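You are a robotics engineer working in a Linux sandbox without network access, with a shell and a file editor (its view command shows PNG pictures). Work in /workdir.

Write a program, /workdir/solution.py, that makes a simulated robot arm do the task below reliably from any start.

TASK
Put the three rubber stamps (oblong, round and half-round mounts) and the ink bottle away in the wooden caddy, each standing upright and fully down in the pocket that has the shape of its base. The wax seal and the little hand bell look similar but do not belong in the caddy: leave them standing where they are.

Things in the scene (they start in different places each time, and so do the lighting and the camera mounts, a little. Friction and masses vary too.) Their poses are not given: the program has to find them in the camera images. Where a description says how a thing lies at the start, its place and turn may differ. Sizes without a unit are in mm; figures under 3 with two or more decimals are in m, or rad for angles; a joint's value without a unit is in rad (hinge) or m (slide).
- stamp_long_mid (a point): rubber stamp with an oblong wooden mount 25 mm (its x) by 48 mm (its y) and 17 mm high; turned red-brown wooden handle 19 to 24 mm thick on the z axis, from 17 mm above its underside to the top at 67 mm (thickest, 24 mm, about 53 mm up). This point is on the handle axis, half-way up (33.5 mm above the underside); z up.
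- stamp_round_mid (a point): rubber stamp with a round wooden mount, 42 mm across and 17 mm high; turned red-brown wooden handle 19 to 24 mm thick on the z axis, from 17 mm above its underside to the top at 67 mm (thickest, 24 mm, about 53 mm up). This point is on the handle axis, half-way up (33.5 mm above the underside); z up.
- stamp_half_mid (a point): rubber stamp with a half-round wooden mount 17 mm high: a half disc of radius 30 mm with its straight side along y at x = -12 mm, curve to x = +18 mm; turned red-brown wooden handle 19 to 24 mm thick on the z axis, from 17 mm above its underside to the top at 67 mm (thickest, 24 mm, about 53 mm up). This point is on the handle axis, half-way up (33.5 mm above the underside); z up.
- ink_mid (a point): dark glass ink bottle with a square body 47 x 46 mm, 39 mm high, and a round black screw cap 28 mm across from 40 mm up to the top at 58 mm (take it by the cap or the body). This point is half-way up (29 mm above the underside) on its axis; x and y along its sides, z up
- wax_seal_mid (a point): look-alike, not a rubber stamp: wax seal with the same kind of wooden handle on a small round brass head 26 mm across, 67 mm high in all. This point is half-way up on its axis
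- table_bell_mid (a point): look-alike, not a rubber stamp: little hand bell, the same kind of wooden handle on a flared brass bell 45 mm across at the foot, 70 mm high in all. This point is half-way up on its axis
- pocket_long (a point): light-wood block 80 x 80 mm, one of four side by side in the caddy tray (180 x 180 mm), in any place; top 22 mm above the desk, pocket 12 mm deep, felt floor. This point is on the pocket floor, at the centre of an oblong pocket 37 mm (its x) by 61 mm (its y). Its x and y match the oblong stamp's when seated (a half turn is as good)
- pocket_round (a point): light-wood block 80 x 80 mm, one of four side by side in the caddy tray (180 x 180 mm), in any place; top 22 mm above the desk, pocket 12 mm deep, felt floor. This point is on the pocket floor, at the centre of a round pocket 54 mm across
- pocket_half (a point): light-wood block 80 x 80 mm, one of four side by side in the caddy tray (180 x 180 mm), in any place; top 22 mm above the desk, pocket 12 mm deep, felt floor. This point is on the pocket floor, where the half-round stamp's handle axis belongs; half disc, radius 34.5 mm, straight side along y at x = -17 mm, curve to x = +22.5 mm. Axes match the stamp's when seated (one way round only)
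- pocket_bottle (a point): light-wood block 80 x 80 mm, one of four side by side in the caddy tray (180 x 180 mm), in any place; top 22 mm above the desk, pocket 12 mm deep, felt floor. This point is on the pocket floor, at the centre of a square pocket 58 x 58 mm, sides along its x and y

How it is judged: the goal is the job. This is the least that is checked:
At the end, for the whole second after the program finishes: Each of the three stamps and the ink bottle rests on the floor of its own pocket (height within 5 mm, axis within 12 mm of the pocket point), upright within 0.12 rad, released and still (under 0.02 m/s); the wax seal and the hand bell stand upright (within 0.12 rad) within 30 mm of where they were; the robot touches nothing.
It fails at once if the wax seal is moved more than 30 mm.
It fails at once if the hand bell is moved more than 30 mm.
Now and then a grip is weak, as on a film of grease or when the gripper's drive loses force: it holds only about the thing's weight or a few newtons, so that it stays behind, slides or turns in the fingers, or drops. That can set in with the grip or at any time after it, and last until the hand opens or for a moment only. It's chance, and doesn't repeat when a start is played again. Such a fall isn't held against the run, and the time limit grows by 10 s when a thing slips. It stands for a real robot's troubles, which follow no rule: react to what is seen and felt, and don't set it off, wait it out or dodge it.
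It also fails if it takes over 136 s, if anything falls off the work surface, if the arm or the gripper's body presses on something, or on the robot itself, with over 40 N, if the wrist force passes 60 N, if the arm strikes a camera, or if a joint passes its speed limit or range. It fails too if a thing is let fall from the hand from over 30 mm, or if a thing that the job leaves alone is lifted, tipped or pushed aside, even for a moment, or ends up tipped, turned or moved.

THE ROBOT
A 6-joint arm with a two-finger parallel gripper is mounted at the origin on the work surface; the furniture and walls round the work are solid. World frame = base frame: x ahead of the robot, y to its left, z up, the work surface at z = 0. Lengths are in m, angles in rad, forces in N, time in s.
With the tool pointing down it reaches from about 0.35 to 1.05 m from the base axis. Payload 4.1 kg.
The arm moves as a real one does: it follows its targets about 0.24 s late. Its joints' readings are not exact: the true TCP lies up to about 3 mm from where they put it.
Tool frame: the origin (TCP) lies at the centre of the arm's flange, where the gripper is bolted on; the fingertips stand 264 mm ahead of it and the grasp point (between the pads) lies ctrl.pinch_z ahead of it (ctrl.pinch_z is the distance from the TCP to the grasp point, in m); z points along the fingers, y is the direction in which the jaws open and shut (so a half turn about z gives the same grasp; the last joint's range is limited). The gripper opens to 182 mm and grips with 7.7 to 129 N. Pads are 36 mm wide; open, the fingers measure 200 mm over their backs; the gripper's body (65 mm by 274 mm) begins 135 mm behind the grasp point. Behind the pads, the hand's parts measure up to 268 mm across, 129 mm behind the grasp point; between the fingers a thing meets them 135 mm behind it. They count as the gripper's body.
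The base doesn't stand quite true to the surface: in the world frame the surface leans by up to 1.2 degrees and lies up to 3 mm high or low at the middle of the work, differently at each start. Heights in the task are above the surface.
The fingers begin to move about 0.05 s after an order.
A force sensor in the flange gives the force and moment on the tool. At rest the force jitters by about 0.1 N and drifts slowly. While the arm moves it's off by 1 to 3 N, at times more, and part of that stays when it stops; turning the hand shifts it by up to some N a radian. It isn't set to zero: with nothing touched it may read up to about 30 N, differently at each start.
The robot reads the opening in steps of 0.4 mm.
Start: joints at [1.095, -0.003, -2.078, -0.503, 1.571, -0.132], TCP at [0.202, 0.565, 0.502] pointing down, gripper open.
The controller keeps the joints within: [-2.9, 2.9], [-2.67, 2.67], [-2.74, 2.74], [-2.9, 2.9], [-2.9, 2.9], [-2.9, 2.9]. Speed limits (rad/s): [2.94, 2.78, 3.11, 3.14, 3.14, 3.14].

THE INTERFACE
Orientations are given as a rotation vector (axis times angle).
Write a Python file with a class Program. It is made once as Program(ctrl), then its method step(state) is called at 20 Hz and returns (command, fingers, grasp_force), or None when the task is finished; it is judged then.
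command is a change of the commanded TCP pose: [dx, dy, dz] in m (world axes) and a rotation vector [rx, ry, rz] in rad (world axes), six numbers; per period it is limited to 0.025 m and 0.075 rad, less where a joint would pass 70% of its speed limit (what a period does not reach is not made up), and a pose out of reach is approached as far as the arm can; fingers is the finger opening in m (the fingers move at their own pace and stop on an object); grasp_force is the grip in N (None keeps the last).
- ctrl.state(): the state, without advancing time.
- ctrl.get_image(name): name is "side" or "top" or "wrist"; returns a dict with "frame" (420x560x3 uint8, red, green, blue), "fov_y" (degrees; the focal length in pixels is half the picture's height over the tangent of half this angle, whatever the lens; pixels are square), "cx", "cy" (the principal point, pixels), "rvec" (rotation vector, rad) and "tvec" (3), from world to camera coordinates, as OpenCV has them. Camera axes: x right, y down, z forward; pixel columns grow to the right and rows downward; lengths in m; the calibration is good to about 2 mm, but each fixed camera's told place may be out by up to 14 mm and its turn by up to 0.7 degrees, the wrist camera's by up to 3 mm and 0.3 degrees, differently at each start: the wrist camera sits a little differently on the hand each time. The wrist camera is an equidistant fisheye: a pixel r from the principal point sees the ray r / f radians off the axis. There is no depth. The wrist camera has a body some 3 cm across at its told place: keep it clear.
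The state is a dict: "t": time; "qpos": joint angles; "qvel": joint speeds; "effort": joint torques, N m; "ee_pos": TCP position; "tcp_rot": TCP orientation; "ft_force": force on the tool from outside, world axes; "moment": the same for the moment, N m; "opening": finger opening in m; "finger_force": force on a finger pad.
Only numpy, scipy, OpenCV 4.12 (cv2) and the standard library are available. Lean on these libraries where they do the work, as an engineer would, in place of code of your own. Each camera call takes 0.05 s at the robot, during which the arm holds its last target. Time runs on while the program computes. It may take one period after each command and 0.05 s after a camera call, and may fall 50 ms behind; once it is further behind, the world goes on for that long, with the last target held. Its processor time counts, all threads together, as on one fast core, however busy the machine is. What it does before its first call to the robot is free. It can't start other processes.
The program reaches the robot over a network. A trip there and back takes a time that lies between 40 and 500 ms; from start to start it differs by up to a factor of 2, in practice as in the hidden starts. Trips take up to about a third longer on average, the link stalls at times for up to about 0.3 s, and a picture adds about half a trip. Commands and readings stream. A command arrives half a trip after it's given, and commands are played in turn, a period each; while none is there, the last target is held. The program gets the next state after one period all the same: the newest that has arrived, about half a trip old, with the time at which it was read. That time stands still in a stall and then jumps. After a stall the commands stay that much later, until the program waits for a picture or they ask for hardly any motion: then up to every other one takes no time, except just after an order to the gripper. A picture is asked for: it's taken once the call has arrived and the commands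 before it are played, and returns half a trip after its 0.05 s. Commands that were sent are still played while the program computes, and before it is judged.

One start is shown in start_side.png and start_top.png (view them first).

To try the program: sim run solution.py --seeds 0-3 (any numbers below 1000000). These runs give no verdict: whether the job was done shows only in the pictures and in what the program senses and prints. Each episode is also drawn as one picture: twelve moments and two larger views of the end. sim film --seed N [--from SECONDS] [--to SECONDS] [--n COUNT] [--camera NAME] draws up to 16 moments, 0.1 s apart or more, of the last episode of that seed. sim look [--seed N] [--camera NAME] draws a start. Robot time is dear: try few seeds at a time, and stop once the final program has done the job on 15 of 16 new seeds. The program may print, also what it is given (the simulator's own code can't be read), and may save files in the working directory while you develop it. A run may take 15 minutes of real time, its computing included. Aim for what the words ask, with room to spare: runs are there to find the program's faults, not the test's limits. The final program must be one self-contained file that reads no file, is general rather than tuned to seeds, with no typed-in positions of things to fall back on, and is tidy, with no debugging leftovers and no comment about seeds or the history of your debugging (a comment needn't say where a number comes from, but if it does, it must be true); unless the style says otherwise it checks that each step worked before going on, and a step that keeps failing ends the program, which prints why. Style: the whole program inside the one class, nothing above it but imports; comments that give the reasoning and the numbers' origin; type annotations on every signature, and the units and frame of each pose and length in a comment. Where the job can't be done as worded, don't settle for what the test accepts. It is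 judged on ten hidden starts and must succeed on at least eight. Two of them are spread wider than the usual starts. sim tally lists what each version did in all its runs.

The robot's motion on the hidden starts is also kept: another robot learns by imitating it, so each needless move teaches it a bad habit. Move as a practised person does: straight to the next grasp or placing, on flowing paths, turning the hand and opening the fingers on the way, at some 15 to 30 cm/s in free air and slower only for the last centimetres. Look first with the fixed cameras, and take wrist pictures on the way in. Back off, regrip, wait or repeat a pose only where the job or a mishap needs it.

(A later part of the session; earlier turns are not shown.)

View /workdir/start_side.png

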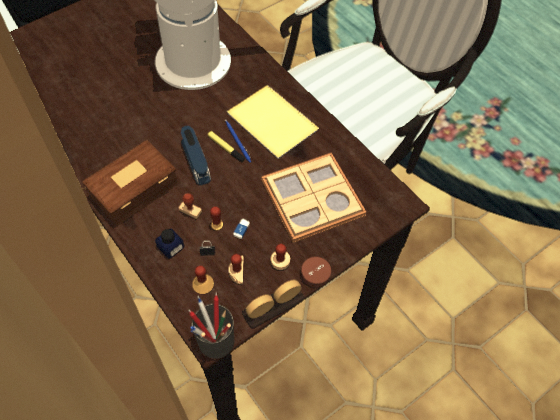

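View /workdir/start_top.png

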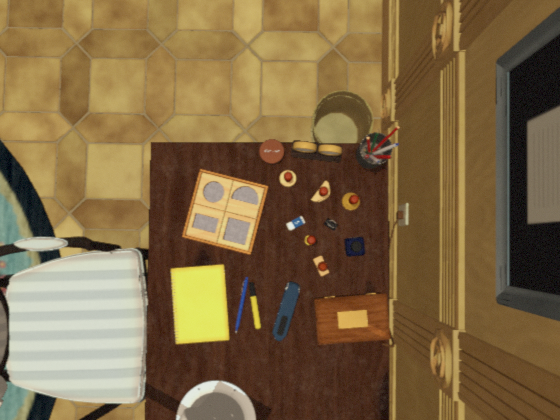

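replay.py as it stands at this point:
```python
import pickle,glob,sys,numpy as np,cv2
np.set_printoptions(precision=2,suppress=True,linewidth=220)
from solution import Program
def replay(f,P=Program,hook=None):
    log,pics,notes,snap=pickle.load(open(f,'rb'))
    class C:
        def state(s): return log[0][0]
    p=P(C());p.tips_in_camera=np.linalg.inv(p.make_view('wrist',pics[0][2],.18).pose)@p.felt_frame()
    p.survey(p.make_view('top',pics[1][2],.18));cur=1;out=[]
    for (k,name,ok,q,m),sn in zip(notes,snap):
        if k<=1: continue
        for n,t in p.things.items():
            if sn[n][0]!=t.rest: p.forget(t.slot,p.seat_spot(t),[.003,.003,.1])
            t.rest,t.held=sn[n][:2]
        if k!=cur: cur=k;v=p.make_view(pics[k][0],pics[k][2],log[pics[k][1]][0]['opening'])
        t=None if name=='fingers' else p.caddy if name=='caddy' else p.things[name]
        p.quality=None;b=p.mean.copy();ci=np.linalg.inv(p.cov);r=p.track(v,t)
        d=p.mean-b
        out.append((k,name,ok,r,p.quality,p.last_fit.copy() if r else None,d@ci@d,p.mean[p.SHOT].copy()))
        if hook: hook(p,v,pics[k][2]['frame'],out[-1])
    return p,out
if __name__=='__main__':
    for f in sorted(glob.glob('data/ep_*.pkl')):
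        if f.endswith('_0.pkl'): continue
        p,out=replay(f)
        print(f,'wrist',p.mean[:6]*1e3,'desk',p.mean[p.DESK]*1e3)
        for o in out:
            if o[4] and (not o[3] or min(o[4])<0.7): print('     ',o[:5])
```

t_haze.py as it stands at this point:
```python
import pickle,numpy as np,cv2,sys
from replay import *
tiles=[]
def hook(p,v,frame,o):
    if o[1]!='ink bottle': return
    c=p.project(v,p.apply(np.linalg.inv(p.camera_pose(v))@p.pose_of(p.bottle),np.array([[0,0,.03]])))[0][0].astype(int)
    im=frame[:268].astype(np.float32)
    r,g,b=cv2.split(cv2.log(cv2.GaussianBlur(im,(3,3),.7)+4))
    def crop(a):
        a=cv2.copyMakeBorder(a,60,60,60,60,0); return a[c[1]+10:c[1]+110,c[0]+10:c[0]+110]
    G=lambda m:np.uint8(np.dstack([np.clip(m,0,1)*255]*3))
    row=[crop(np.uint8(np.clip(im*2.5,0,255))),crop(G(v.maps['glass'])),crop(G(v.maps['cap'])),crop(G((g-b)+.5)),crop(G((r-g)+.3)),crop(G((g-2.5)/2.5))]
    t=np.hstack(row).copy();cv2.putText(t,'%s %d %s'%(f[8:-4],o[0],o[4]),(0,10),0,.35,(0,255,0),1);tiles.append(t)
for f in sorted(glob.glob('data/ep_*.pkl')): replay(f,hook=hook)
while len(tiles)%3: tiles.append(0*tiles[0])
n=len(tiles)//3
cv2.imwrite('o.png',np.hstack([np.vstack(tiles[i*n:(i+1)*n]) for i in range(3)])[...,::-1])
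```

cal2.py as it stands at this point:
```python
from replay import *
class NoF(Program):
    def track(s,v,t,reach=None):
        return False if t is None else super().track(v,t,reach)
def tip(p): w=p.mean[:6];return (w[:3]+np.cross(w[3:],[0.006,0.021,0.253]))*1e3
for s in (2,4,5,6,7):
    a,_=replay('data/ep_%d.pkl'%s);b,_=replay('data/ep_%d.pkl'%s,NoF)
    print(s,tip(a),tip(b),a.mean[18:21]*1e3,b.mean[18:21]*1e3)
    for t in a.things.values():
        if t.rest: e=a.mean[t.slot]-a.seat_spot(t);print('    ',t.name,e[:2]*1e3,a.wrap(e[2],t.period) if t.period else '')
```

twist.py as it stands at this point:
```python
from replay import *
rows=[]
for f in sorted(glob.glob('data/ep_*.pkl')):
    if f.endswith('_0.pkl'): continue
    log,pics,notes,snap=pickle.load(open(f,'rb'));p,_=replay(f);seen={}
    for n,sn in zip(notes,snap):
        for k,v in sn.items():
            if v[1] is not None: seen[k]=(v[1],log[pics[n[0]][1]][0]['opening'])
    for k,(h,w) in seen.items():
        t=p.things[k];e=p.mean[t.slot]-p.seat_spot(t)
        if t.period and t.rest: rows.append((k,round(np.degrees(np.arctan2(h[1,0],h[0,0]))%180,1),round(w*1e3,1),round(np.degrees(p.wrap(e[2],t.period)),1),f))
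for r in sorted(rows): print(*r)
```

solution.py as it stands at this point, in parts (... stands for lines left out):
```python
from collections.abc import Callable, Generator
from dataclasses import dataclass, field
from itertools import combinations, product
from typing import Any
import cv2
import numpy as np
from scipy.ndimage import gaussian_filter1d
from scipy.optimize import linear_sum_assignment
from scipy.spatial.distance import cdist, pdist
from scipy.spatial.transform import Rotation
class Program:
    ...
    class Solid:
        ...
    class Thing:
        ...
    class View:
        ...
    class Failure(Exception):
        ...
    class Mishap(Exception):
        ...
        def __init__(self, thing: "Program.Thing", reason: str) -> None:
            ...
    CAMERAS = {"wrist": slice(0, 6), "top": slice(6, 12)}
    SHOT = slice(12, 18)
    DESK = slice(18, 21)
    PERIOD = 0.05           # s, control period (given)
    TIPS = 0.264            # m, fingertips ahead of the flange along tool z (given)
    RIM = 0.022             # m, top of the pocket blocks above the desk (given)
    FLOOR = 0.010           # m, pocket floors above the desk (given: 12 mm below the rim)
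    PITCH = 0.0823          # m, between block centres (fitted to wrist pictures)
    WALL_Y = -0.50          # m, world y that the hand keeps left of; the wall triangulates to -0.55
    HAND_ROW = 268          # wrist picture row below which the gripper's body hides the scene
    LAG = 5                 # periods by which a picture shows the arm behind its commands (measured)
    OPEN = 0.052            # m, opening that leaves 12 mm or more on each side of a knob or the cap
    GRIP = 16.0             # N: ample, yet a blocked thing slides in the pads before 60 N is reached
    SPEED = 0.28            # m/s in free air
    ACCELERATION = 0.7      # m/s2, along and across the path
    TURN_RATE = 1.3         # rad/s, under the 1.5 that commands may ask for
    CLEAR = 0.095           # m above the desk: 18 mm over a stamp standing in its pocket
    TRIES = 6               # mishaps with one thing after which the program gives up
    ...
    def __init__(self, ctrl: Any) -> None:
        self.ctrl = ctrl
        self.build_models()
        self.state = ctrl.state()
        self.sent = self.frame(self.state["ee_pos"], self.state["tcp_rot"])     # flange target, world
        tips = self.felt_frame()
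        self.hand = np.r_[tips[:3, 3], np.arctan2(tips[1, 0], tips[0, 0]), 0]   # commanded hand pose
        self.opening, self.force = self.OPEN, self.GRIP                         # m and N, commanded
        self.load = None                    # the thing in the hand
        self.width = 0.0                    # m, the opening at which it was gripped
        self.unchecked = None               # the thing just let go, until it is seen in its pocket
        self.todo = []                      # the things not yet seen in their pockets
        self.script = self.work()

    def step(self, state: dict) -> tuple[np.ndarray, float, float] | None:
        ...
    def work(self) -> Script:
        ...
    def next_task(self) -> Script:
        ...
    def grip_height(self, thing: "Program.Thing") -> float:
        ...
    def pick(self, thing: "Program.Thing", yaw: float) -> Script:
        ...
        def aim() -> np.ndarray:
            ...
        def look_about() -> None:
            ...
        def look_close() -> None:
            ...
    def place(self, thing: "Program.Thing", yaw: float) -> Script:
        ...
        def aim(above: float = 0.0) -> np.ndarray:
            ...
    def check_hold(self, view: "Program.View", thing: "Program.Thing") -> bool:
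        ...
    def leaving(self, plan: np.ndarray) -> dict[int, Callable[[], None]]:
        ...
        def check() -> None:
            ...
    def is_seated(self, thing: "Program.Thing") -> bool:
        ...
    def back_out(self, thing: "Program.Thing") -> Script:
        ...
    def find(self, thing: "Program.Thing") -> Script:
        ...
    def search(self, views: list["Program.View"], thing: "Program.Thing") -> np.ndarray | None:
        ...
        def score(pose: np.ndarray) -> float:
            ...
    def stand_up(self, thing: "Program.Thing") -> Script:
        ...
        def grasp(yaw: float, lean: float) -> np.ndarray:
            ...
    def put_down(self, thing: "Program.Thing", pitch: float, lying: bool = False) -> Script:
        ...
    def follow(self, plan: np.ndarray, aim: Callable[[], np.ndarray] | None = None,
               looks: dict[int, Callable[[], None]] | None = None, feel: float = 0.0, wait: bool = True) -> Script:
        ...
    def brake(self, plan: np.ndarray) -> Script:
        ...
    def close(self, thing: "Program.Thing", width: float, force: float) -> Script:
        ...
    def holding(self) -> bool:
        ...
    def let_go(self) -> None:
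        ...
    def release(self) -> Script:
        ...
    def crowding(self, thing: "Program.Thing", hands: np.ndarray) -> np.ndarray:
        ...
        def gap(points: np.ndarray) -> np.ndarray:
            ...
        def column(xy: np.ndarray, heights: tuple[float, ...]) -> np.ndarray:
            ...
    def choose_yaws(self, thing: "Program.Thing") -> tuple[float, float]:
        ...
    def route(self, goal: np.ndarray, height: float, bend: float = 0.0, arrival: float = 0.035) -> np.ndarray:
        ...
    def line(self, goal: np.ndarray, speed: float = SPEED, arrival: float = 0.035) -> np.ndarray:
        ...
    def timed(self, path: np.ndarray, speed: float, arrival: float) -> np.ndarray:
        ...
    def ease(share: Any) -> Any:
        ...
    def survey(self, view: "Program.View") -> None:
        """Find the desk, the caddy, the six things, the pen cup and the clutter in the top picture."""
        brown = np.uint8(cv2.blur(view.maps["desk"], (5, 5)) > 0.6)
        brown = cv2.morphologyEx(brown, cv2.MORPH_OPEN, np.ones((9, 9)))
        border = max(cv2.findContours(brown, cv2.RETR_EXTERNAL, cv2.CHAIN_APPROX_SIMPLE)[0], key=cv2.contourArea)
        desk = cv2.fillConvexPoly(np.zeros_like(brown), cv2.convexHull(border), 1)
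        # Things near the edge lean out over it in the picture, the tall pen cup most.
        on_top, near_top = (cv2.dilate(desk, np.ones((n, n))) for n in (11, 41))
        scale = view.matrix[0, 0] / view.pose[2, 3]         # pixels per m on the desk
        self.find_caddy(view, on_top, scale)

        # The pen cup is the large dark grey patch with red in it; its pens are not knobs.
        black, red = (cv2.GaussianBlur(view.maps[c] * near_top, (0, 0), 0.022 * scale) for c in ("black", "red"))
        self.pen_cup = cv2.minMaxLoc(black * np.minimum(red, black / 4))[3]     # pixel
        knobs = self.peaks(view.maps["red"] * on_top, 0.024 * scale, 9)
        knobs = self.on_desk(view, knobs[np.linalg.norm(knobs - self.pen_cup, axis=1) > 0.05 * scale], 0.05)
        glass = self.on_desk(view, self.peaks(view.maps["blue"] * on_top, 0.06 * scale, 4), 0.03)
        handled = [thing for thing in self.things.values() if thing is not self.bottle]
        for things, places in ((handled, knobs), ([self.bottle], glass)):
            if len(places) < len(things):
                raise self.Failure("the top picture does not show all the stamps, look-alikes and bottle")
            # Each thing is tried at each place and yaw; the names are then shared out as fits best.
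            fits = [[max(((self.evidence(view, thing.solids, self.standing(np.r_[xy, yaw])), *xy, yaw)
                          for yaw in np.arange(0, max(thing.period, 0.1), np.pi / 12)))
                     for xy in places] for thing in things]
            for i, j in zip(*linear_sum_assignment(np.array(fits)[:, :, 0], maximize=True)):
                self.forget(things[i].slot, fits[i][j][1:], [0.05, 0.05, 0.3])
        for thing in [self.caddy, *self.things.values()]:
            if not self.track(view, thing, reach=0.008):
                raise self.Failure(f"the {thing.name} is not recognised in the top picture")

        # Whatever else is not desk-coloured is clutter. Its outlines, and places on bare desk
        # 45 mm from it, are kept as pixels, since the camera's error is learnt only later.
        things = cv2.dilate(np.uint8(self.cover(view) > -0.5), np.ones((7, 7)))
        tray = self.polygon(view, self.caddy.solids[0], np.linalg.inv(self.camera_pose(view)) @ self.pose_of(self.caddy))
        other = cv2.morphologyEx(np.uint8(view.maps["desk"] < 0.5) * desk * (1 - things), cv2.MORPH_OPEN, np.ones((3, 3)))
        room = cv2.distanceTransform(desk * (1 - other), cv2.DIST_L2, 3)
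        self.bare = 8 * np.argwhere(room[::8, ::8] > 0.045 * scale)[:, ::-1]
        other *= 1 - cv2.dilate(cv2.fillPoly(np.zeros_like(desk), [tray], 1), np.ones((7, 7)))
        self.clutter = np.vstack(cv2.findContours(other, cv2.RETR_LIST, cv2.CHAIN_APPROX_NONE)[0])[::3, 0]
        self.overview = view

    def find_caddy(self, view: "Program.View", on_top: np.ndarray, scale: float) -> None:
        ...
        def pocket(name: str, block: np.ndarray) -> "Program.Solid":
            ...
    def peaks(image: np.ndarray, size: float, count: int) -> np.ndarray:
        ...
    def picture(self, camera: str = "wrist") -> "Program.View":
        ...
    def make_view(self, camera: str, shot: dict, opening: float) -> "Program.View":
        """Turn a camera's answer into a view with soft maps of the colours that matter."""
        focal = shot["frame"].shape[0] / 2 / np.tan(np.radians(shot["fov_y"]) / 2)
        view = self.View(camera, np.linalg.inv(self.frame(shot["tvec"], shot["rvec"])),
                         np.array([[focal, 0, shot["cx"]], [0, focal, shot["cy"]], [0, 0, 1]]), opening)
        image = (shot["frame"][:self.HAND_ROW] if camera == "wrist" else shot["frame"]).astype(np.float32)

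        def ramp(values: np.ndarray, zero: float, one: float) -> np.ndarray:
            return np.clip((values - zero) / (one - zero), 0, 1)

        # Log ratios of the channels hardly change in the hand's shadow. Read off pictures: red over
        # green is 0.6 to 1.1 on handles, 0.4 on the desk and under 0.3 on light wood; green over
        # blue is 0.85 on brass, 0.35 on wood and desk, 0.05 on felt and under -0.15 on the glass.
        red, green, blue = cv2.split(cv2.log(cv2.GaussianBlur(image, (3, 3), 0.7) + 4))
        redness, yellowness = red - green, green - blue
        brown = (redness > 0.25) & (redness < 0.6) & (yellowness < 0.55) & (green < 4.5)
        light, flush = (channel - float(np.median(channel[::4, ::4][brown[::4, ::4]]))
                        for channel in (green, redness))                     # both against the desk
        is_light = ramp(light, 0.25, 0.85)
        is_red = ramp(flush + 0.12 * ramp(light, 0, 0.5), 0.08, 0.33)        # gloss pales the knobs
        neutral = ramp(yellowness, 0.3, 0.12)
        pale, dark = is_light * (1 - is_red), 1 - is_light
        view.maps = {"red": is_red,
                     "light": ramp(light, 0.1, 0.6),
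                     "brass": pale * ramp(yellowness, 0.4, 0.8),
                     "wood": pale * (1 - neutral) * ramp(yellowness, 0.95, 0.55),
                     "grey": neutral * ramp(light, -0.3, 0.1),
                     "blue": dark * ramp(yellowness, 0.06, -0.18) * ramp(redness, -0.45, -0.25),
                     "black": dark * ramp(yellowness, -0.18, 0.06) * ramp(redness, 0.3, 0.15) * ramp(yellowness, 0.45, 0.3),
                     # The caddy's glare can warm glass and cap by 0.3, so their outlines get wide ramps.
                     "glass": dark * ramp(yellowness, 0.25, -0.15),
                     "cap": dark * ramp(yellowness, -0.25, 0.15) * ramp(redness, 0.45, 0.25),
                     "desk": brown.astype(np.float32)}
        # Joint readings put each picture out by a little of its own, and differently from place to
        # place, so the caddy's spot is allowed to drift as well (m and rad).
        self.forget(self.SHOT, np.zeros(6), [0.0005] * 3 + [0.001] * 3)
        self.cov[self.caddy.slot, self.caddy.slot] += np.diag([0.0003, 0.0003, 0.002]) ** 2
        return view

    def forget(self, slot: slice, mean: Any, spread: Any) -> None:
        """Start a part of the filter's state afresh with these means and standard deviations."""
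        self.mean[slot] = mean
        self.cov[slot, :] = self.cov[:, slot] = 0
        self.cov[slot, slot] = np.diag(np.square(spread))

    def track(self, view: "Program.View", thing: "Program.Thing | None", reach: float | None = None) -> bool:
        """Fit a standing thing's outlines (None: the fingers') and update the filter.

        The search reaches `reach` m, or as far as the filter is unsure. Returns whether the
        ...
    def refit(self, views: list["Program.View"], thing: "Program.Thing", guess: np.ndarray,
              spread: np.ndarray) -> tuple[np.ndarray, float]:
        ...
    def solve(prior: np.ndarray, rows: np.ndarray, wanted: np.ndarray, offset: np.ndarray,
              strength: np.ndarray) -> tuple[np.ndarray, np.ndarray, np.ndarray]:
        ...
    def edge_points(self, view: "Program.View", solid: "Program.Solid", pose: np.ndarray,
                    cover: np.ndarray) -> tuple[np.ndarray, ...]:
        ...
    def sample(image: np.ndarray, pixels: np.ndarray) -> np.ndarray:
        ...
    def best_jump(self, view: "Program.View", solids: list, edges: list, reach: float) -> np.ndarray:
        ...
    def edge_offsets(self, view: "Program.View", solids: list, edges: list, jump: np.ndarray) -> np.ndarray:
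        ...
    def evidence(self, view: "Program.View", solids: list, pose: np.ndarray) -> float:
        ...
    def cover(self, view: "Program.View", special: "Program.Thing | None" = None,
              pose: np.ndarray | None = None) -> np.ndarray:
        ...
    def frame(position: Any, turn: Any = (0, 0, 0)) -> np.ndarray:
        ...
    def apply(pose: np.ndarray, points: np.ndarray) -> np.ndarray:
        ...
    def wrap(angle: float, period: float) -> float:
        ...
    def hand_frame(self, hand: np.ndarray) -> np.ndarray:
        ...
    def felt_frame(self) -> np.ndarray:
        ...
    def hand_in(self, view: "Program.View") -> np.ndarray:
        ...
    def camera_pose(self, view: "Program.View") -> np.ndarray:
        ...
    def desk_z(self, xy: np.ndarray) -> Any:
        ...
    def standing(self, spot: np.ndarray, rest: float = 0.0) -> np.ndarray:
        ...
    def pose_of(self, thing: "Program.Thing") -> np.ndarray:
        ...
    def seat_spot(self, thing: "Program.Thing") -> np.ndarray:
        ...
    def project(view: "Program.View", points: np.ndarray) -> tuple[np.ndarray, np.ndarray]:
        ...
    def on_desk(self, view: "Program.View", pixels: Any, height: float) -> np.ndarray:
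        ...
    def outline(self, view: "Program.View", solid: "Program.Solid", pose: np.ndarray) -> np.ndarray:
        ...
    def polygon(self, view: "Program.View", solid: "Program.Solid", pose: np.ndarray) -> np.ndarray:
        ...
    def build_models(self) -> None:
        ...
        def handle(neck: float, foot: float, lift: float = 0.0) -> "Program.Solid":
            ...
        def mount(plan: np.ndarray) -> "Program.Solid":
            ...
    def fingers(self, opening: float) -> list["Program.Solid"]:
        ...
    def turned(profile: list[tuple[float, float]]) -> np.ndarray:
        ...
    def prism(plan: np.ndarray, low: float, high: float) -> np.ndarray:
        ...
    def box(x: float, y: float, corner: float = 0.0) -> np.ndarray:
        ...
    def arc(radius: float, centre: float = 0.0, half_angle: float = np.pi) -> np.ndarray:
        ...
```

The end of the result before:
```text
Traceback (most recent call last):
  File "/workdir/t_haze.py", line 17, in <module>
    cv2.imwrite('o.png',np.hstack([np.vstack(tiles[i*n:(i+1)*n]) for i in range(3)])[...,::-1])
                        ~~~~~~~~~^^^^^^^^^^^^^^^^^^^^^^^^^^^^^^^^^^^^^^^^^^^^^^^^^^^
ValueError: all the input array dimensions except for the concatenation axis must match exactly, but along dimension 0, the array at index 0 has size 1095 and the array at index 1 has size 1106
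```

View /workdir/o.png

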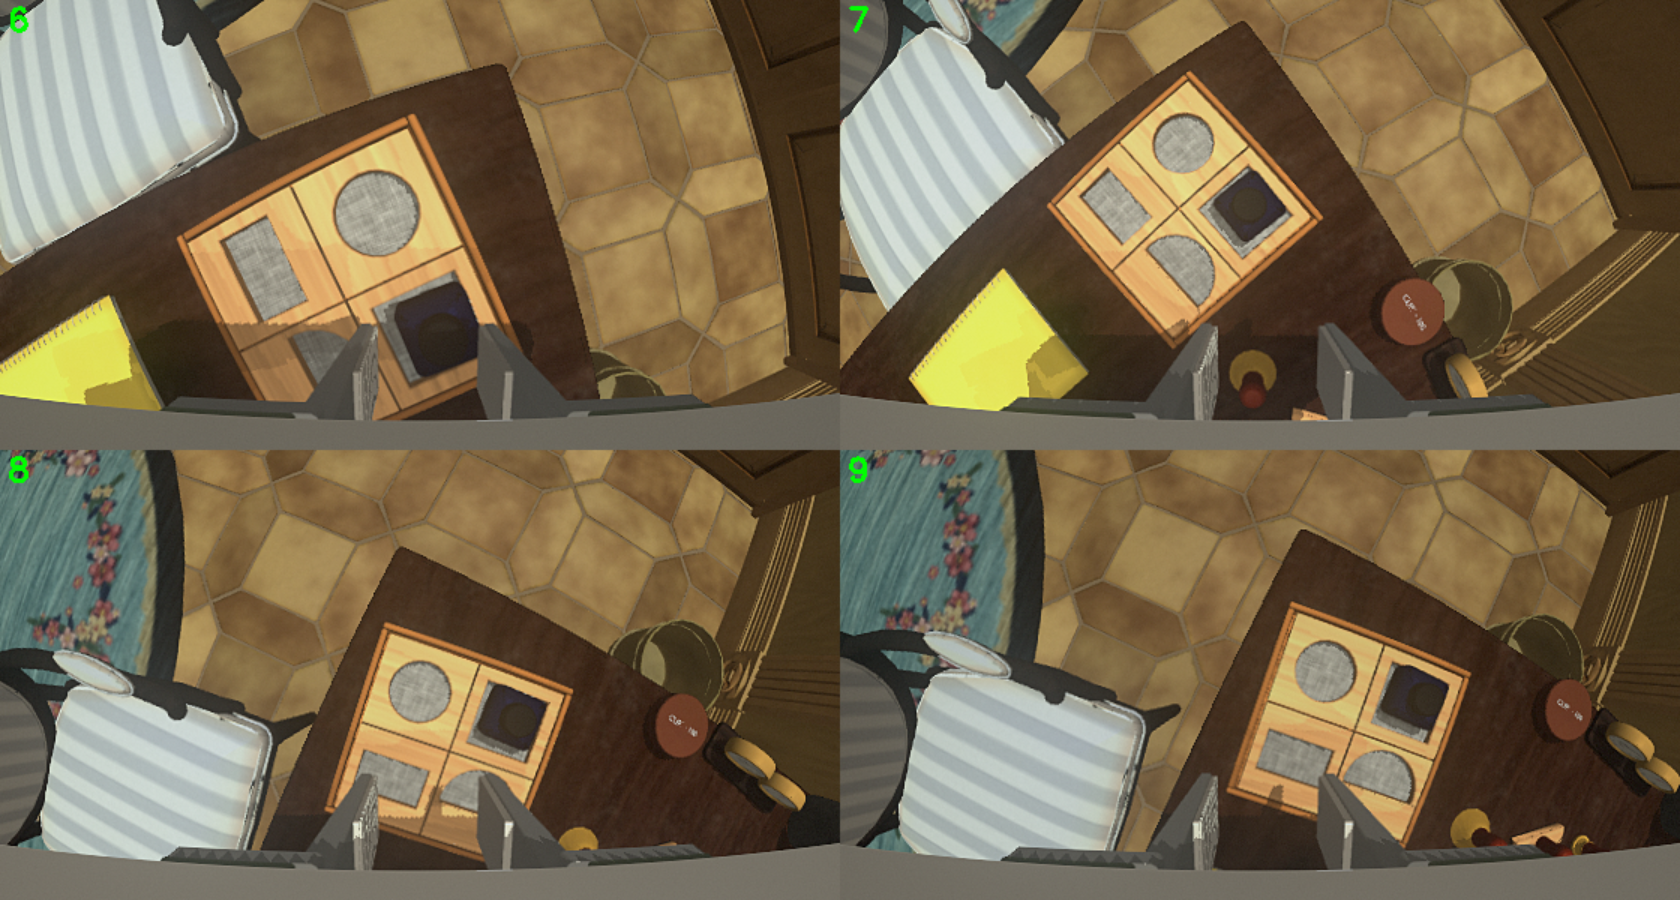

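```bash
cd /workdir && export OMP_NUM_THREADS=1 OPENBLAS_NUM_THREADS=1; sed -i 's/a=cv2.copyMakeBorder(a,60,60,60,60,0); return a\[c\[1\]+10:c\[1\]+110,c\[0\]+10:c\[0\]+110\]/return cv2.getRectSubPix(np.ascontiguousarray(a),(100,100),(float(c[0]),float(c[1])))/' t_haze.py; python3 t_haze.py
```

View /workdir/o.png

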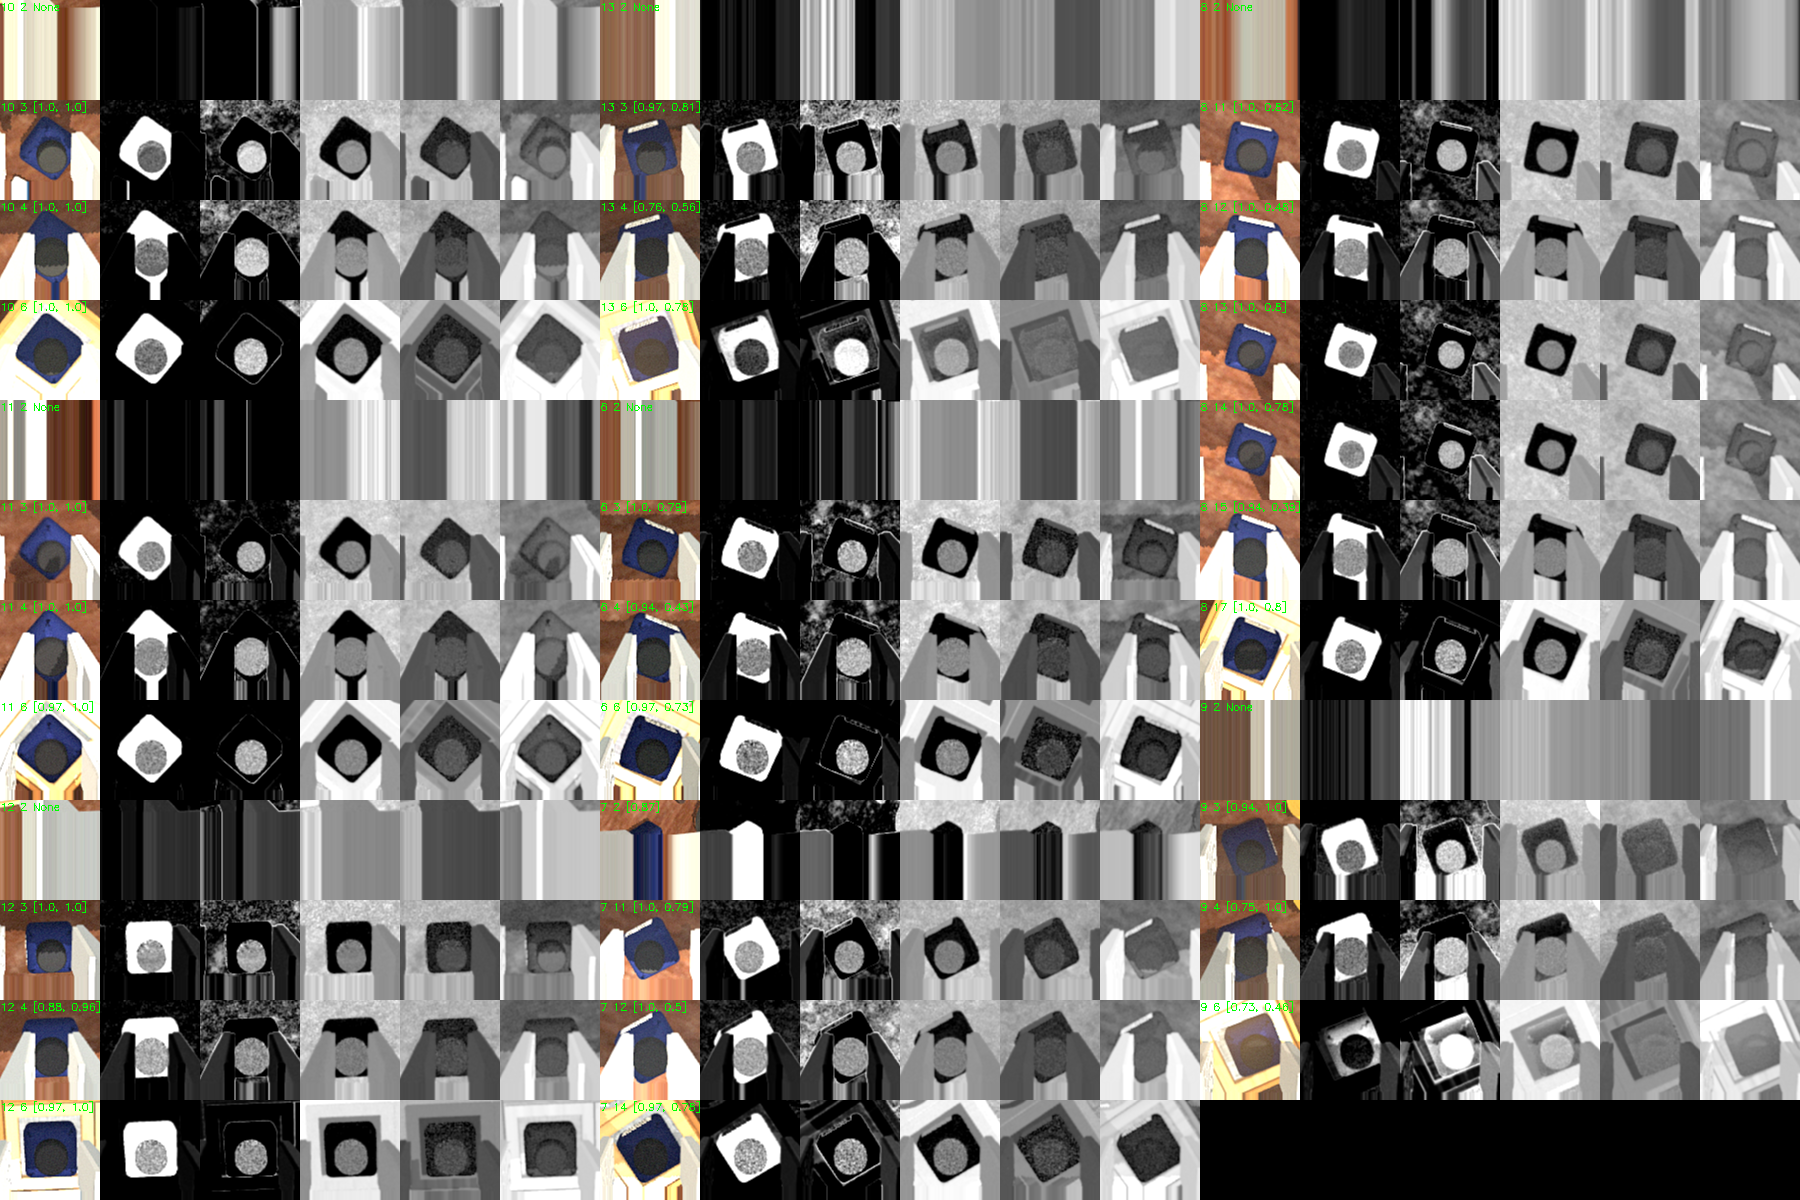

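```bash
cd /workdir && export OMP_NUM_THREADS=1 OPENBLAS_NUM_THREADS=1; cat > t_haze2.py <<'E'
import pickle,numpy as np,cv2,sys
from replay import *
from scipy.optimize import least_squares
# gather glass-top pixels of the bottle in several pictures, regress on blurred highlights
for seed in (9,13,7,6):
    data=[]
    def hook(p,v,frame,o):
        if o[1] not in('ink bottle','caddy') or p.bottle.held is not None: return
        pose=np.linalg.inv(p.camera_pose(v))@p.pose_of(p.bottle)
        m=cv2.fillPoly(np.zeros(frame.shape[:2],np.uint8),[p.polygon(v,p.bottle.solids[0],pose)],1);m=cv2.erode(m,np.ones((7,7)));m[262:]=0
        cv=p.cover(v,p.bottle);m[:268]*=cv<-.5
        if m.sum()>50: data.append((o[0],frame.astype(np.float32),m>0))
    replay('data/ep_%d.pkl'%seed,hook=hook)
    print(seed,[(k,f[m].mean(0).round().tolist()) for k,f,m in data])
    if seed in(9,13):
      for thr in(0,100,150,180,210):
        row=[]
        for sg in(8,14,20,30,50):
            X=[];Y=[]
            for k,f,m in data:
                g=cv2.GaussianBlur(np.maximum(f-thr,0),(0,0),sg);X.append(g[m].ravel());Y.append(f[m].ravel())
            X=np.hstack(X);Y=np.hstack(Y);A=np.c_[X,1+0*X];c=np.linalg.lstsq(A,Y,rcond=None)[0];row.append('%.2f/%.0f/%.2f'%(c[0],c[1],np.std(Y-A@c)))
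        print(thr,row)
E
python3 t_haze2.py
```

```text
9 [(3, [29.0, 28.0, 26.0]), (3, [29.0, 28.0, 25.0]), (4, [29.0, 28.0, 26.0]), (6, [45.0, 37.0, 30.0]), (6, [45.0, 37.0, 30.0]), (7, [67.0, 57.0, 43.0]), (8, [58.0, 48.0, 37.0]), (9, [52.0, 44.0, 33.0]), (10, [80.0, 64.0, 49.0])]
0 ['0.69/7/6.31', '0.50/9/5.12', '0.45/7/4.00', '0.45/3/3.84', '0.48/-3/5.87']
100 ['1.92/33/10.16', '1.11/29/5.93', '0.83/28/4.70', '0.77/27/4.02', '0.85/25/4.65']
150 ['3.76/34/10.43', '1.98/32/7.18', '1.44/31/6.30', '1.37/30/5.53', '1.63/29/5.55']
180 ['6.28/35/10.74', '3.24/33/8.08', '2.37/32/7.39', '2.28/32/6.81', '2.82/31/6.80']
210 ['13.69/35/11.20', '6.82/34/9.32', '5.07/34/8.82', '4.97/33/8.44', '6.27/32/8.44']
13 [(3, [30.0, 30.0, 29.0]), (3, [30.0, 30.0, 29.0]), (4, [22.0, 22.0, 21.0]), (6, [37.0, 31.0, 27.0]), (6, [36.0, 31.0, 26.0]), (7, [86.0, 68.0, 55.0]), (9, [63.0, 51.0, 43.0]), (10, [62.0, 50.0, 43.0]), (13, [67.0, 52.0, 43.0]), (14, [57.0, 45.0, 37.0])]
0 ['0.59/12/9.34', '0.51/9/8.49', '0.48/3/6.60', '0.45/-0/6.14', '0.47/-4/7.62']
100 ['0.76/38/14.01', '0.88/31/10.21', '0.79/27/6.81', '0.68/25/5.88', '0.73/23/6.60']
150 ['1.28/38/13.89', '1.38/33/10.41', '1.22/30/7.49', '1.06/29/6.59', '1.18/29/6.78']
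180 ['2.00/38/13.84', '2.09/34/10.55', '1.85/31/7.91', '1.64/31/7.16', '1.91/31/7.65']
210 ['3.93/38/13.76', '3.90/35/10.73', '3.37/33/8.62', '3.03/32/8.11', '3.71/32/8.66']
7 [(3, [30.0, 29.0, 29.0]), (11, [28.0, 29.0, 29.0]), (11, [27.0, 27.0, 27.0]), (12, [29.0, 29.0, 29.0]), (14, [16.0, 16.0, 16.0]), (14, [16.0, 16.0, 16.0]), (17, [23.0, 23.0, 23.0]), (18, [23.0, 22.0, 23.0])]
6 [(3, [22.0, 22.0, 22.0]), (3, [22.0, 22.0, 21.0]), (4, [21.0, 22.0, 21.0]), (6, [16.0, 17.0, 17.0]), (6, [16.0, 17.0, 16.0]), (7, [33.0, 34.0, 33.0]), (17, [26.0, 26.0, 25.0]), (18, [22.0, 22.0, 21.0])]
```

```bash
cd /workdir && export OMP_NUM_THREADS=1 OPENBLAS_NUM_THREADS=1; cat > t_haze3.py <<'E'
import pickle,numpy as np,cv2,sys
from replay import *
for seed in (9,13):
    data=[]
    def hook(p,v,frame,o):
        if o[1] not in('ink bottle','caddy') or p.bottle.held is not None: return
        pose=np.linalg.inv(p.camera_pose(v))@p.pose_of(p.bottle)
        m=cv2.fillPoly(np.zeros(frame.shape[:2],np.uint8),[p.polygon(v,p.bottle.solids[0],pose)],1);m=cv2.erode(m,np.ones((7,7)));m[262:]=0
        cv=p.cover(v,p.bottle);m[:268]*=cv<-.5
        if m.sum()>50: data.append((o[0],frame.astype(np.float32),m>0))
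    replay('data/ep_%d.pkl'%seed,hook=hook)
    for gam,thr in((1,60),(1,100),(1,120),(2.2,0),(2.2,.1),(2.2,.3)):
        row=[]
        for sg in(14,18,22,26,30,40):
            X=[];Y=[]
            for k,f,m in data:
                if gam>1: f=(f/255)**gam
                g=cv2.GaussianBlur(np.maximum(f-thr,0),(0,0),sg);X.append(g[m].ravel());Y.append(f[m].ravel())
            X=np.hstack(X);Y=np.hstack(Y);A=np.c_[X,1+0*X];c=np.linalg.lstsq(A,Y,rcond=None)[0]
            e=np.std(Y-A@c) if gam==1 else 255*np.std(Y**(1/gam)-np.maximum(A@c,1e-4)**(1/gam))
            row.append('%.2f/%.3f/%.2f'%(c[0],c[1],e))
        print(gam,thr,row)
import glob
for f in sorted(glob.glob('data/ep_*.pkl'))+sorted(glob.glob('data/v1/*.pkl')):
    pics=pickle.load(open(f,'rb'))[1];ks=[];k2=[]
    for n,_,d in pics:
        im=cv2.resize((d['frame'][:268] if n=='wrist' else d['frame']).astype(np.float32),None,fx=.25,fy=.25,interpolation=cv2.INTER_AREA)
        glow=cv2.GaussianBlur(np.maximum(im-100,0),(0,0),6)
        r,g,b=cv2.split(np.log(im+4));brown=(r-g>.25)&(r-g<.6)&(g-b<.55)&(g<4.5)
        ks.append(np.polyfit(glow[...,1][brown],im[...,1][brown],1)[0])
        k2.append(np.percentile(((im-15)/(glow+1)).min(2),.3))
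    print(f,np.round(ks,1),'\n     ',np.round(k2,1))
E
python3 t_haze3.py
```

```text
1 60 ['0.75/26.152/5.73', '0.63/24.525/4.46', '0.59/23.101/3.82', '0.58/21.796/3.58', '0.58/20.627/3.61', '0.60/18.274/4.28']
1 100 ['1.11/29.485/5.93', '0.88/28.718/4.99', '0.79/28.048/4.47', '0.77/27.437/4.16', '0.77/26.900/4.02', '0.80/25.843/4.15']
1 120 ['1.37/30.693/6.39', '1.07/30.115/5.59', '0.96/29.618/5.10', '0.93/29.177/4.78', '0.92/28.804/4.59', '0.97/28.115/4.54']
2.2 0 ['0.20/0.004/5.21', '0.16/0.003/4.18', '0.15/0.002/3.71', '0.15/0.001/3.67', '0.15/-0.000/3.89', '0.15/-0.002/4.84']
2.2 0.1 ['0.25/0.008/5.39', '0.20/0.008/4.41', '0.18/0.007/3.95', '0.17/0.006/3.80', '0.17/0.006/3.88', '0.18/0.004/4.47']
2.2 0.3 ['0.39/0.011/6.72', '0.30/0.010/6.00', '0.27/0.010/5.50', '0.26/0.010/5.19', '0.26/0.009/5.05', '0.28/0.009/5.18']
1 60 ['0.62/28.811/10.86', '0.63/23.342/8.40', '0.60/20.266/6.96', '0.57/18.683/6.44', '0.55/17.669/6.36', '0.56/15.808/6.78']
1 100 ['0.88/30.983/10.21', '0.83/27.482/7.62', '0.75/25.910/6.32', '0.70/25.225/5.92', '0.68/24.803/5.88', '0.69/23.904/6.17']
1 120 ['1.03/32.009/10.15', '0.96/29.194/7.68', '0.86/28.062/6.47', '0.80/27.681/6.09', '0.77/27.523/6.03', '0.78/27.244/6.19']
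2.2 0 ['0.17/0.005/9.27', '0.16/0.001/7.48', '0.14/-0.001/6.81', '0.14/-0.002/6.63', '0.13/-0.002/6.63', '0.13/-0.004/6.98']
2.2 0.1 ['0.20/0.010/9.63', '0.18/0.006/7.34', '0.16/0.005/6.56', '0.15/0.004/6.37', '0.14/0.004/6.37', '0.15/0.003/6.64']
2.2 0.3 ['0.27/0.012/9.78', '0.24/0.009/7.80', '0.22/0.008/7.08', '0.20/0.008/6.89', '0.20/0.008/6.84', '0.20/0.008/6.90']
data/ep_10.pkl [ 1.1  0.2 -0.   0.   0.2  0.1  0.2  0.2  0.4 -0.   0.1  0.1 -0.1  0.1  0.1  0.3  0.3 -0.1 -0. ] 
      [-9.4  0.3 -2.5 -0.4  0.2 -0.6 -0.  -0.5  0.2 -3.6 -4.7  0.1  0.6 -2.1 -2.7  0.5  0.5 -0.6 -0.7]
data/ep_11.pkl [ 0.6  0.1 -0.4 -0.1  0.   0.  -0.   0.   0.  -0.  -0.1 -0.1 -0.1  0.3  0.3  0.2  0.2 -0.3 -0.1] 
      [-10.1   0.1  -4.   -0.   -0.   -2.2  -3.5  -0.1  -0.1  -2.   -2.1  -0.4  -1.5  -0.1  -0.4  -0.1   0.2  -3.   -2.6]
data/ep_12.pkl [ 0.4 -0.2 -0.   0.   0.1  0.   0.5  0.  -0.1  0.   0.5  0.5  0.5  0.1  0.2  0.3  0.3 -0.   0.1] 
      [-4.  -2.1 -0.3 -1.5  0.1 -0.7 -0.9 -4.2 -6.3 -0.7 -0.6  0.6  0.5 -0.1 -2.5  0.6  0.5 -0.1 -0.1]
data/ep_13.pkl [ 0.4  0.1  0.3  0.3  0.2 -0.1  0.   0.3  0.2  0.1  0.1  0.2  0.6  0.3  0.2  0.5  0.4  0.2  0.2] 
      [-2.5  0.3  0.2 -0.7 -2.1  0.2  0.2  0.7  0.8  0.4 -0.9  1.4  1.2  0.6 -0.3  0.8  0.9 -1.7 -1.1]
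data/ep_6.pkl [ 0.  -0.  -0.3  0.   0.1 -0.1 -0.1  0.2  0.3 -0.   0.1  0.4  0.4  0.1  0.1  0.   0.3 -0.2 -0.1] 
      [-9.3 -0.8 -5.6 -2.4 -3.8 -5.7 -6.2 -0.  -0.  -5.  -6.  -0.6 -0.2 -3.  -2.  -0.1 -0.3 -5.2 -6. ]
data/ep_7.pkl [ 0.3 -0.2  0.1  0.3  0.5  0.   0.   0.2  0.4  0.2  0.3  0.3  0.2  0.   0.   0.2  0.2 -0.1 -0.1] 
      [-8.7 -2.7 -2.9 -3.1 -4.2 -2.2 -2.8 -3.1 -4.1 -3.1 -2.9  0.5  0.6 -3.8 -3.4  0.4  0.8 -3.5 -2.4]
data/ep_8.pkl [ 0.7 -0.1  0.   0.1  0.1 -0.1  0.1  0.1  0.1  0.2  0.2  0.2  0.3  0.1  0.1  0.3 -0.1  0.1  0.2  0.2 -0.  -0.1] 
      [-5.9 -1.5 -1.6 -2.3 -3.3 -1.3 -1.7 -3.6 -6.1 -0.9 -0.8  0.6  0.6  0.5  0.5  0.6 -0.9 -0.6  0.8  0.6 -3.6 -0.1]
data/ep_9.pkl [ 0.5 -0.2  0.5  0.6  0.7  0.3  0.4  0.3  0.9  1.   0.5] 
      [-4.1 -2.2  0.6  0.4 -1.   0.3  0.4  0.7  0.3 -2.2  0.7]
data/v1/ep_0.pkl [ 0.3 -0.  -0.3 -0.5  0.   0.2  0.3 -0.2 -0.1  0.4  0.6  0.5  0.2 -0.4 -0.1] 
      [-9.5  0.1 -3.2 -4.  -4.7 -3.8  0.2 -3.1 -0.1  0.1 -0.6 -0.3  0.4 -2.9 -2.9]
data/v1/ep_1.pkl [ 1.  -0.  -0.1  0.1 -0.2 -0.3 -0.3 -0.1 -0.3] 
      [-5.9  0.1 -2.1  0.1 -0.2  0.1  0.1 -0.   0. ]
data/v1/ep_2.pkl [ 0.5  0.1 -0.3 -0.1 -0.2  0.2 -0.  -0.2 -0.1  0.2  0.6  0.5 -0.  -0.2 -0.1] 
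      [-10.7  -0.3  -3.6  -1.9  -3.7  -1.2  -3.6  -2.7  -4.9   0.2  -1.9  -3.1   0.5  -1.4  -2.4]
data/v1/ep_3.pkl [ 0.1 -0.3 -0.1  0.1 -0.  -0.5 -0.3] 
      [-5.9  0.1 -3.2 -3.5 -3.5 -0.  -0.1]
data/v1/ep_4.pkl [ 0.1 -0.1 -0.3 -0.   0.1  0.1  0.1  0.3  0.6  0.4 -0.1 -0.1 -0.2 -0.2  0.1] 
      [-5.8 -1.2 -0.8 -0.2 -0.1 -0.1  0.3 -0.8 -0.5  0.7 -0.1 -1.8 -0.4 -1.6  0.6]
data/v1/ep_5.pkl [ 0.8 -0.2 -0.2  0.   0.  -0.1  0.2 -0.2 -0.   0.2 -0.  -0.   0.6 -0.1  0.1] 
      [-4.2 -3.4 -0.8 -2.  -2.5 -0.6 -2.2 -1.4 -1.6 -0.  -0.8 -2.2  0.3 -0.4 -0.4]
data/v1/ep_6.pkl [ 0.  -0.  -0.3  0.  -0.1 -0.1  0.2 -0.   0.1  0.4 -0.   0.2  0.3 -0.  -0. ] 
      [-9.3 -0.8 -5.7 -2.6 -4.1 -6.2 -0.  -5.6 -6.4 -0.7 -3.9 -2.  -0.7 -1.3 -5.8]
data/v1/ep_7.pkl [ 0.3 -0.2  0.   0.3  0.1 -0.   0.2  0.4 -0.3 -0.3] 
      [-8.7 -2.7 -3.7 -3.6 -2.2 -2.5 -3.2 -4.1 -4.4 -1.2]
data/v1/ep_8.pkl [ 0.7 -0.1  0.   0.1 -0.   0.  -0.1 -0.1] 
      [-5.9 -1.5 -1.9 -2.3 -0.8 -1.8 -1.6  0.4]
```

```bash
cd /workdir && export OMP_NUM_THREADS=1 OPENBLAS_NUM_THREADS=1; cat > t_haze4.py <<'E'
import pickle,numpy as np,cv2,sys,glob,time
np.set_printoptions(linewidth=200,suppress=True)
for f in sorted(glob.glob('data/ep_*.pkl'))+sorted(glob.glob('data/v1/*.pkl'))[:6]:
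    pics=pickle.load(open(f,'rb'))[1];ks=[]
    for n,_,d in pics:
        t=time.time()
        lin=cv2.pow(cv2.GaussianBlur(d['frame'].astype(np.float32)/255,(3,3),.7),2.2)
        glow=cv2.blur(cv2.blur(lin,(59,59)),(59,59))
        ks.append(np.percentile((lin/(glow+1e-4))[:268:2,::2],.1))
    print(f,np.round(np.array(ks)*1000).astype(int),time.time()-t)
E
python3 t_haze4.py
```

```text
data/ep_10.pkl [ 1 28  5 17 20  4  6  6 23  8  6 11 34  4  4 33 31  6  6] 0.006810426712036133
data/ep_11.pkl [ 1 10  1 12 10  1  2  5  6  2  2  5  7  9  5  5 13  1  1] 0.009307146072387695
data/ep_12.pkl [ 1  9  3  7 19  2  2 10  6  2  2 36 34  4  4 33 27  3  3] 0.006906747817993164
data/ep_13.pkl [ 8 72 19 17 20 15 16 75 74 42 37 75 70 50 34 52 59 20 20] 0.006934165954589844
data/ep_6.pkl [ 0 11  1 11 13  4  3  5  7  1  1  9 29  1  1 26 23  1  1] 0.006280183792114258
data/ep_7.pkl [ 1 10  3  6 14  3  3  3  3  3  3 43 43  2  2 10 34  2  2] 0.006486415863037109
data/ep_8.pkl [ 1  9  3  7 11  1  1  3 11 20 16 35 36 28 32 33  6  6 48 36 13 12] 0.0065097808837890625
data/ep_9.pkl [16  8 55 49 49 47 63 59 36 36 71] 0.006227731704711914
data/v1/ep_0.pkl [ 1 15  3  9 11  6 17  5  5  8  8  8 19  3  4] 0.005711555480957031
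data/v1/ep_1.pkl [ 3 12  7 23 12  9  9  9  7] 0.0065460205078125
data/v1/ep_2.pkl [ 0  9  1  8  1  1 10  2  1 19  7  7 41  1  1] 0.00826406478881836
data/v1/ep_3.pkl [ 1 14  4 10  6  9  6] 0.00903773307800293
data/v1/ep_4.pkl [ 1 10  1 13  3  3  9  3  2 59  2  2  2  9 39] 0.008154630661010742
data/v1/ep_5.pkl [ 1  9  2  3  3  3  6  1  1 13  2  2 19  1  1] 0.006136417388916016
```

```bash
cd /workdir && export OMP_NUM_THREADS=1 OPENBLAS_NUM_THREADS=1; python3 - <<'E'
s=open('solution.py').read()
old=s[s.index("                     # The caddy's glare can warm"):s.index("        # Joint readings put each picture out")]
new='''                     # Glare can warm glass and cap by 0.3, so their outlines get wide ramps.
                     "glass": dark * ramp(yellowness, 0.25, -0.15),
                     "cap": dark * ramp(yellowness, -0.25, 0.15) * ramp(redness, 0.45, 0.25),
                     "desk": brown.astype(np.float32)}
'''
s=s.replace(old,new)
s=s.replace('''        self.cov[self.caddy.slot, self.caddy.slot] += np.diag([0.0003, 0.0003, 0.002]) ** 2
        return view
''','''        self.cov[self.caddy.slot, self.caddy.slot] += np.diag([0.0003, 0.0003, 0.002]) ** 2
        if self.overview is not None:
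            # Over the bright caddy glare may wash the blue out, but there the glass is what is dark.
            shade = ramp(light, 1.0, 0.3) * ramp(redness, 0.4, 0.3)
            view.maps["glass"] = np.maximum(view.maps["glass"], shade * self.caddy_mask(view))
        return view

    def caddy_mask(self, view: "Program.View") -> np.ndarray:
        """Image that is 1 within the caddy's outline and 0 elsewhere."""
        pose = np.linalg.inv(self.camera_pose(view)) @ self.pose_of(self.caddy)
        blank = np.zeros(view.maps["red"].shape, np.uint8)
        return cv2.fillPoly(blank, [self.polygon(view, self.caddy.solids[0], pose)], 1)
''')
s=s.replace('''        tray = self.polygon(view, self.caddy.solids[0], np.linalg.inv(self.camera_pose(view)) @ self.pose_of(self.caddy))
''','')
s=s.replace("cv2.dilate(cv2.fillPoly(np.zeros_like(desk), [tray], 1), np.ones((7, 7)))","cv2.dilate(self.caddy_mask(view), np.ones((7, 7)))")
s=s.replace('''        self.script = self.work()
''','''        self.overview = None                # the top picture, and in its pixels:
        self.pen_cup = self.clutter = self.bare = None      # the cup, other things' outlines, free places
        self.tips_in_camera = None          # pose of the tip frame in the wrist camera's told frame
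        self.fallen_views = []              # the pictures in which a fallen thing was found
        self.script = self.work()
''')
open('solution.py','w').write(s)
E
python3 replay.py; cat > t_search9.py <<'E'
import pickle,time,numpy as np
from replay import *
for seed,pairs in((9,[(7,8),(9,10)]),):
    views={}
    p,_=replay('data/ep_%d.pkl'%seed,hook=lambda p,v,f,o:views.__setitem__(o[0],v))
    for a,b in pairs:
        p.bottle.lost_at=p.seat_spot(p.bottle)[:2];t=time.time()
        r=p.search([views[a],views[b]],p.bottle);print(p.last_found,None if r is None else (np.round(r[:3,2],3),(r[:3,3]-p.standing(p.seat_spot(p.bottle),.01)[:3,3])*1e3),time.time()-t)
E
python3 t_search9.py
```

```text
data/ep_10.pkl wrist [ 2.14 -2.16 -0.79 -0.21  1.97  3.69] desk [  0.9  -12.04   8.83]
      (7, 'caddy', True, True, [1.0, 0.8, 0.93, 0.89, 0.58])
      (11, 'caddy', True, True, [1.0, 0.6, 0.88, 0.92, 0.57])
      (15, 'caddy', True, True, [1.0, 0.58])
data/ep_11.pkl wrist [ 0.34 -1.79 -1.75  3.51 -4.77  0.97] desk [-3.15 13.22 -2.59]
      (7, 'caddy', True, True, [0.95, 0.76, 0.9, 0.77, 0.67])
      (11, 'caddy', True, True, [0.73, 0.69, 0.48])
      (15, 'caddy', True, True, [0.78, 0.5, 1.0, 0.08])
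data/ep_12.pkl wrist [0.39 0.18 1.11 1.18 1.87 0.73] desk [  1.01  13.87 -12.34]
      (9, 'caddy', True, True, [1.0, 0.78, 1.0, 0.68])
data/ep_13.pkl wrist [-0.68 -1.19  0.17 -3.41 -2.68  0.7 ] desk [ 1.22 -8.93  1.74]
      (4, 'ink bottle', True, True, [0.76, 0.56])
      (7, 'caddy', True, True, [1.0, 0.78, 0.53])
      (13, 'caddy', True, True, [1.0, 0.6, 1.0, 0.87])
      (15, 'caddy', True, True, [0.93, 0.58])
data/ep_6.pkl wrist [-0.72 -0.94  0.66  1.13  1.64  2.77] desk [  3.72 -12.93   4.28]
      (4, 'ink bottle', True, True, [0.94, 0.43])
      (7, 'caddy', True, True, [0.98, 0.72, 0.88, 0.82, 0.27])
data/ep_7.pkl wrist [ 1.25 -0.19  0.79  4.19 -0.41  3.85] desk [ 4.6  11.28 16.45]
      (7, 'caddy', True, True, [0.9, 0.83, 0.96, 0.5, 0.79])
      (12, 'ink bottle', True, True, [1.0, 0.5])
      (15, 'caddy', True, True, [0.77, 0.41])
      (17, 'caddy', True, True, [0.96, 0.9, 0.67, 0.89])
data/ep_8.pkl wrist [ 1.92 -0.86 -0.37  2.32 -3.32 -0.62] desk [-0.31 -2.3   1.63]
      (12, 'ink bottle', True, True, [1.0, 0.48])
      (15, 'ink bottle', True, True, [0.94, 0.39])
      (17, 'caddy', True, True, [1.0, 0.69, 0.98, 0.94])
data/ep_9.pkl wrist [-0.5  -0.15 -0.26  0.49 -1.55  0.32] desk [ -1.88 -12.99  -2.97]
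      (6, 'ink bottle', False, True, [0.68, 0.98])
[(1935, 1.79), (2065, 0.49), (2739, 1.88), (2799, 1.86), (3420, 0.05), (3420, 0.06), (3471, 0.02), (3494, 0.02)] (array([-0.01,  0.01,  1.  ]), array([ 6.19,  1.4 , -1.45])) 0.189666748046875
[(2530, 1.6), (2537, 1.54), (2973, 0.12), (3065, 0.11), (3360, 0.03), (3373, 0.02), (3383, 0.02), (3414, 0.03)] (array([0.01, 0.02, 1.  ]), array([ 5.29,  0.98, -2.57])) 0.19495034217834473
```

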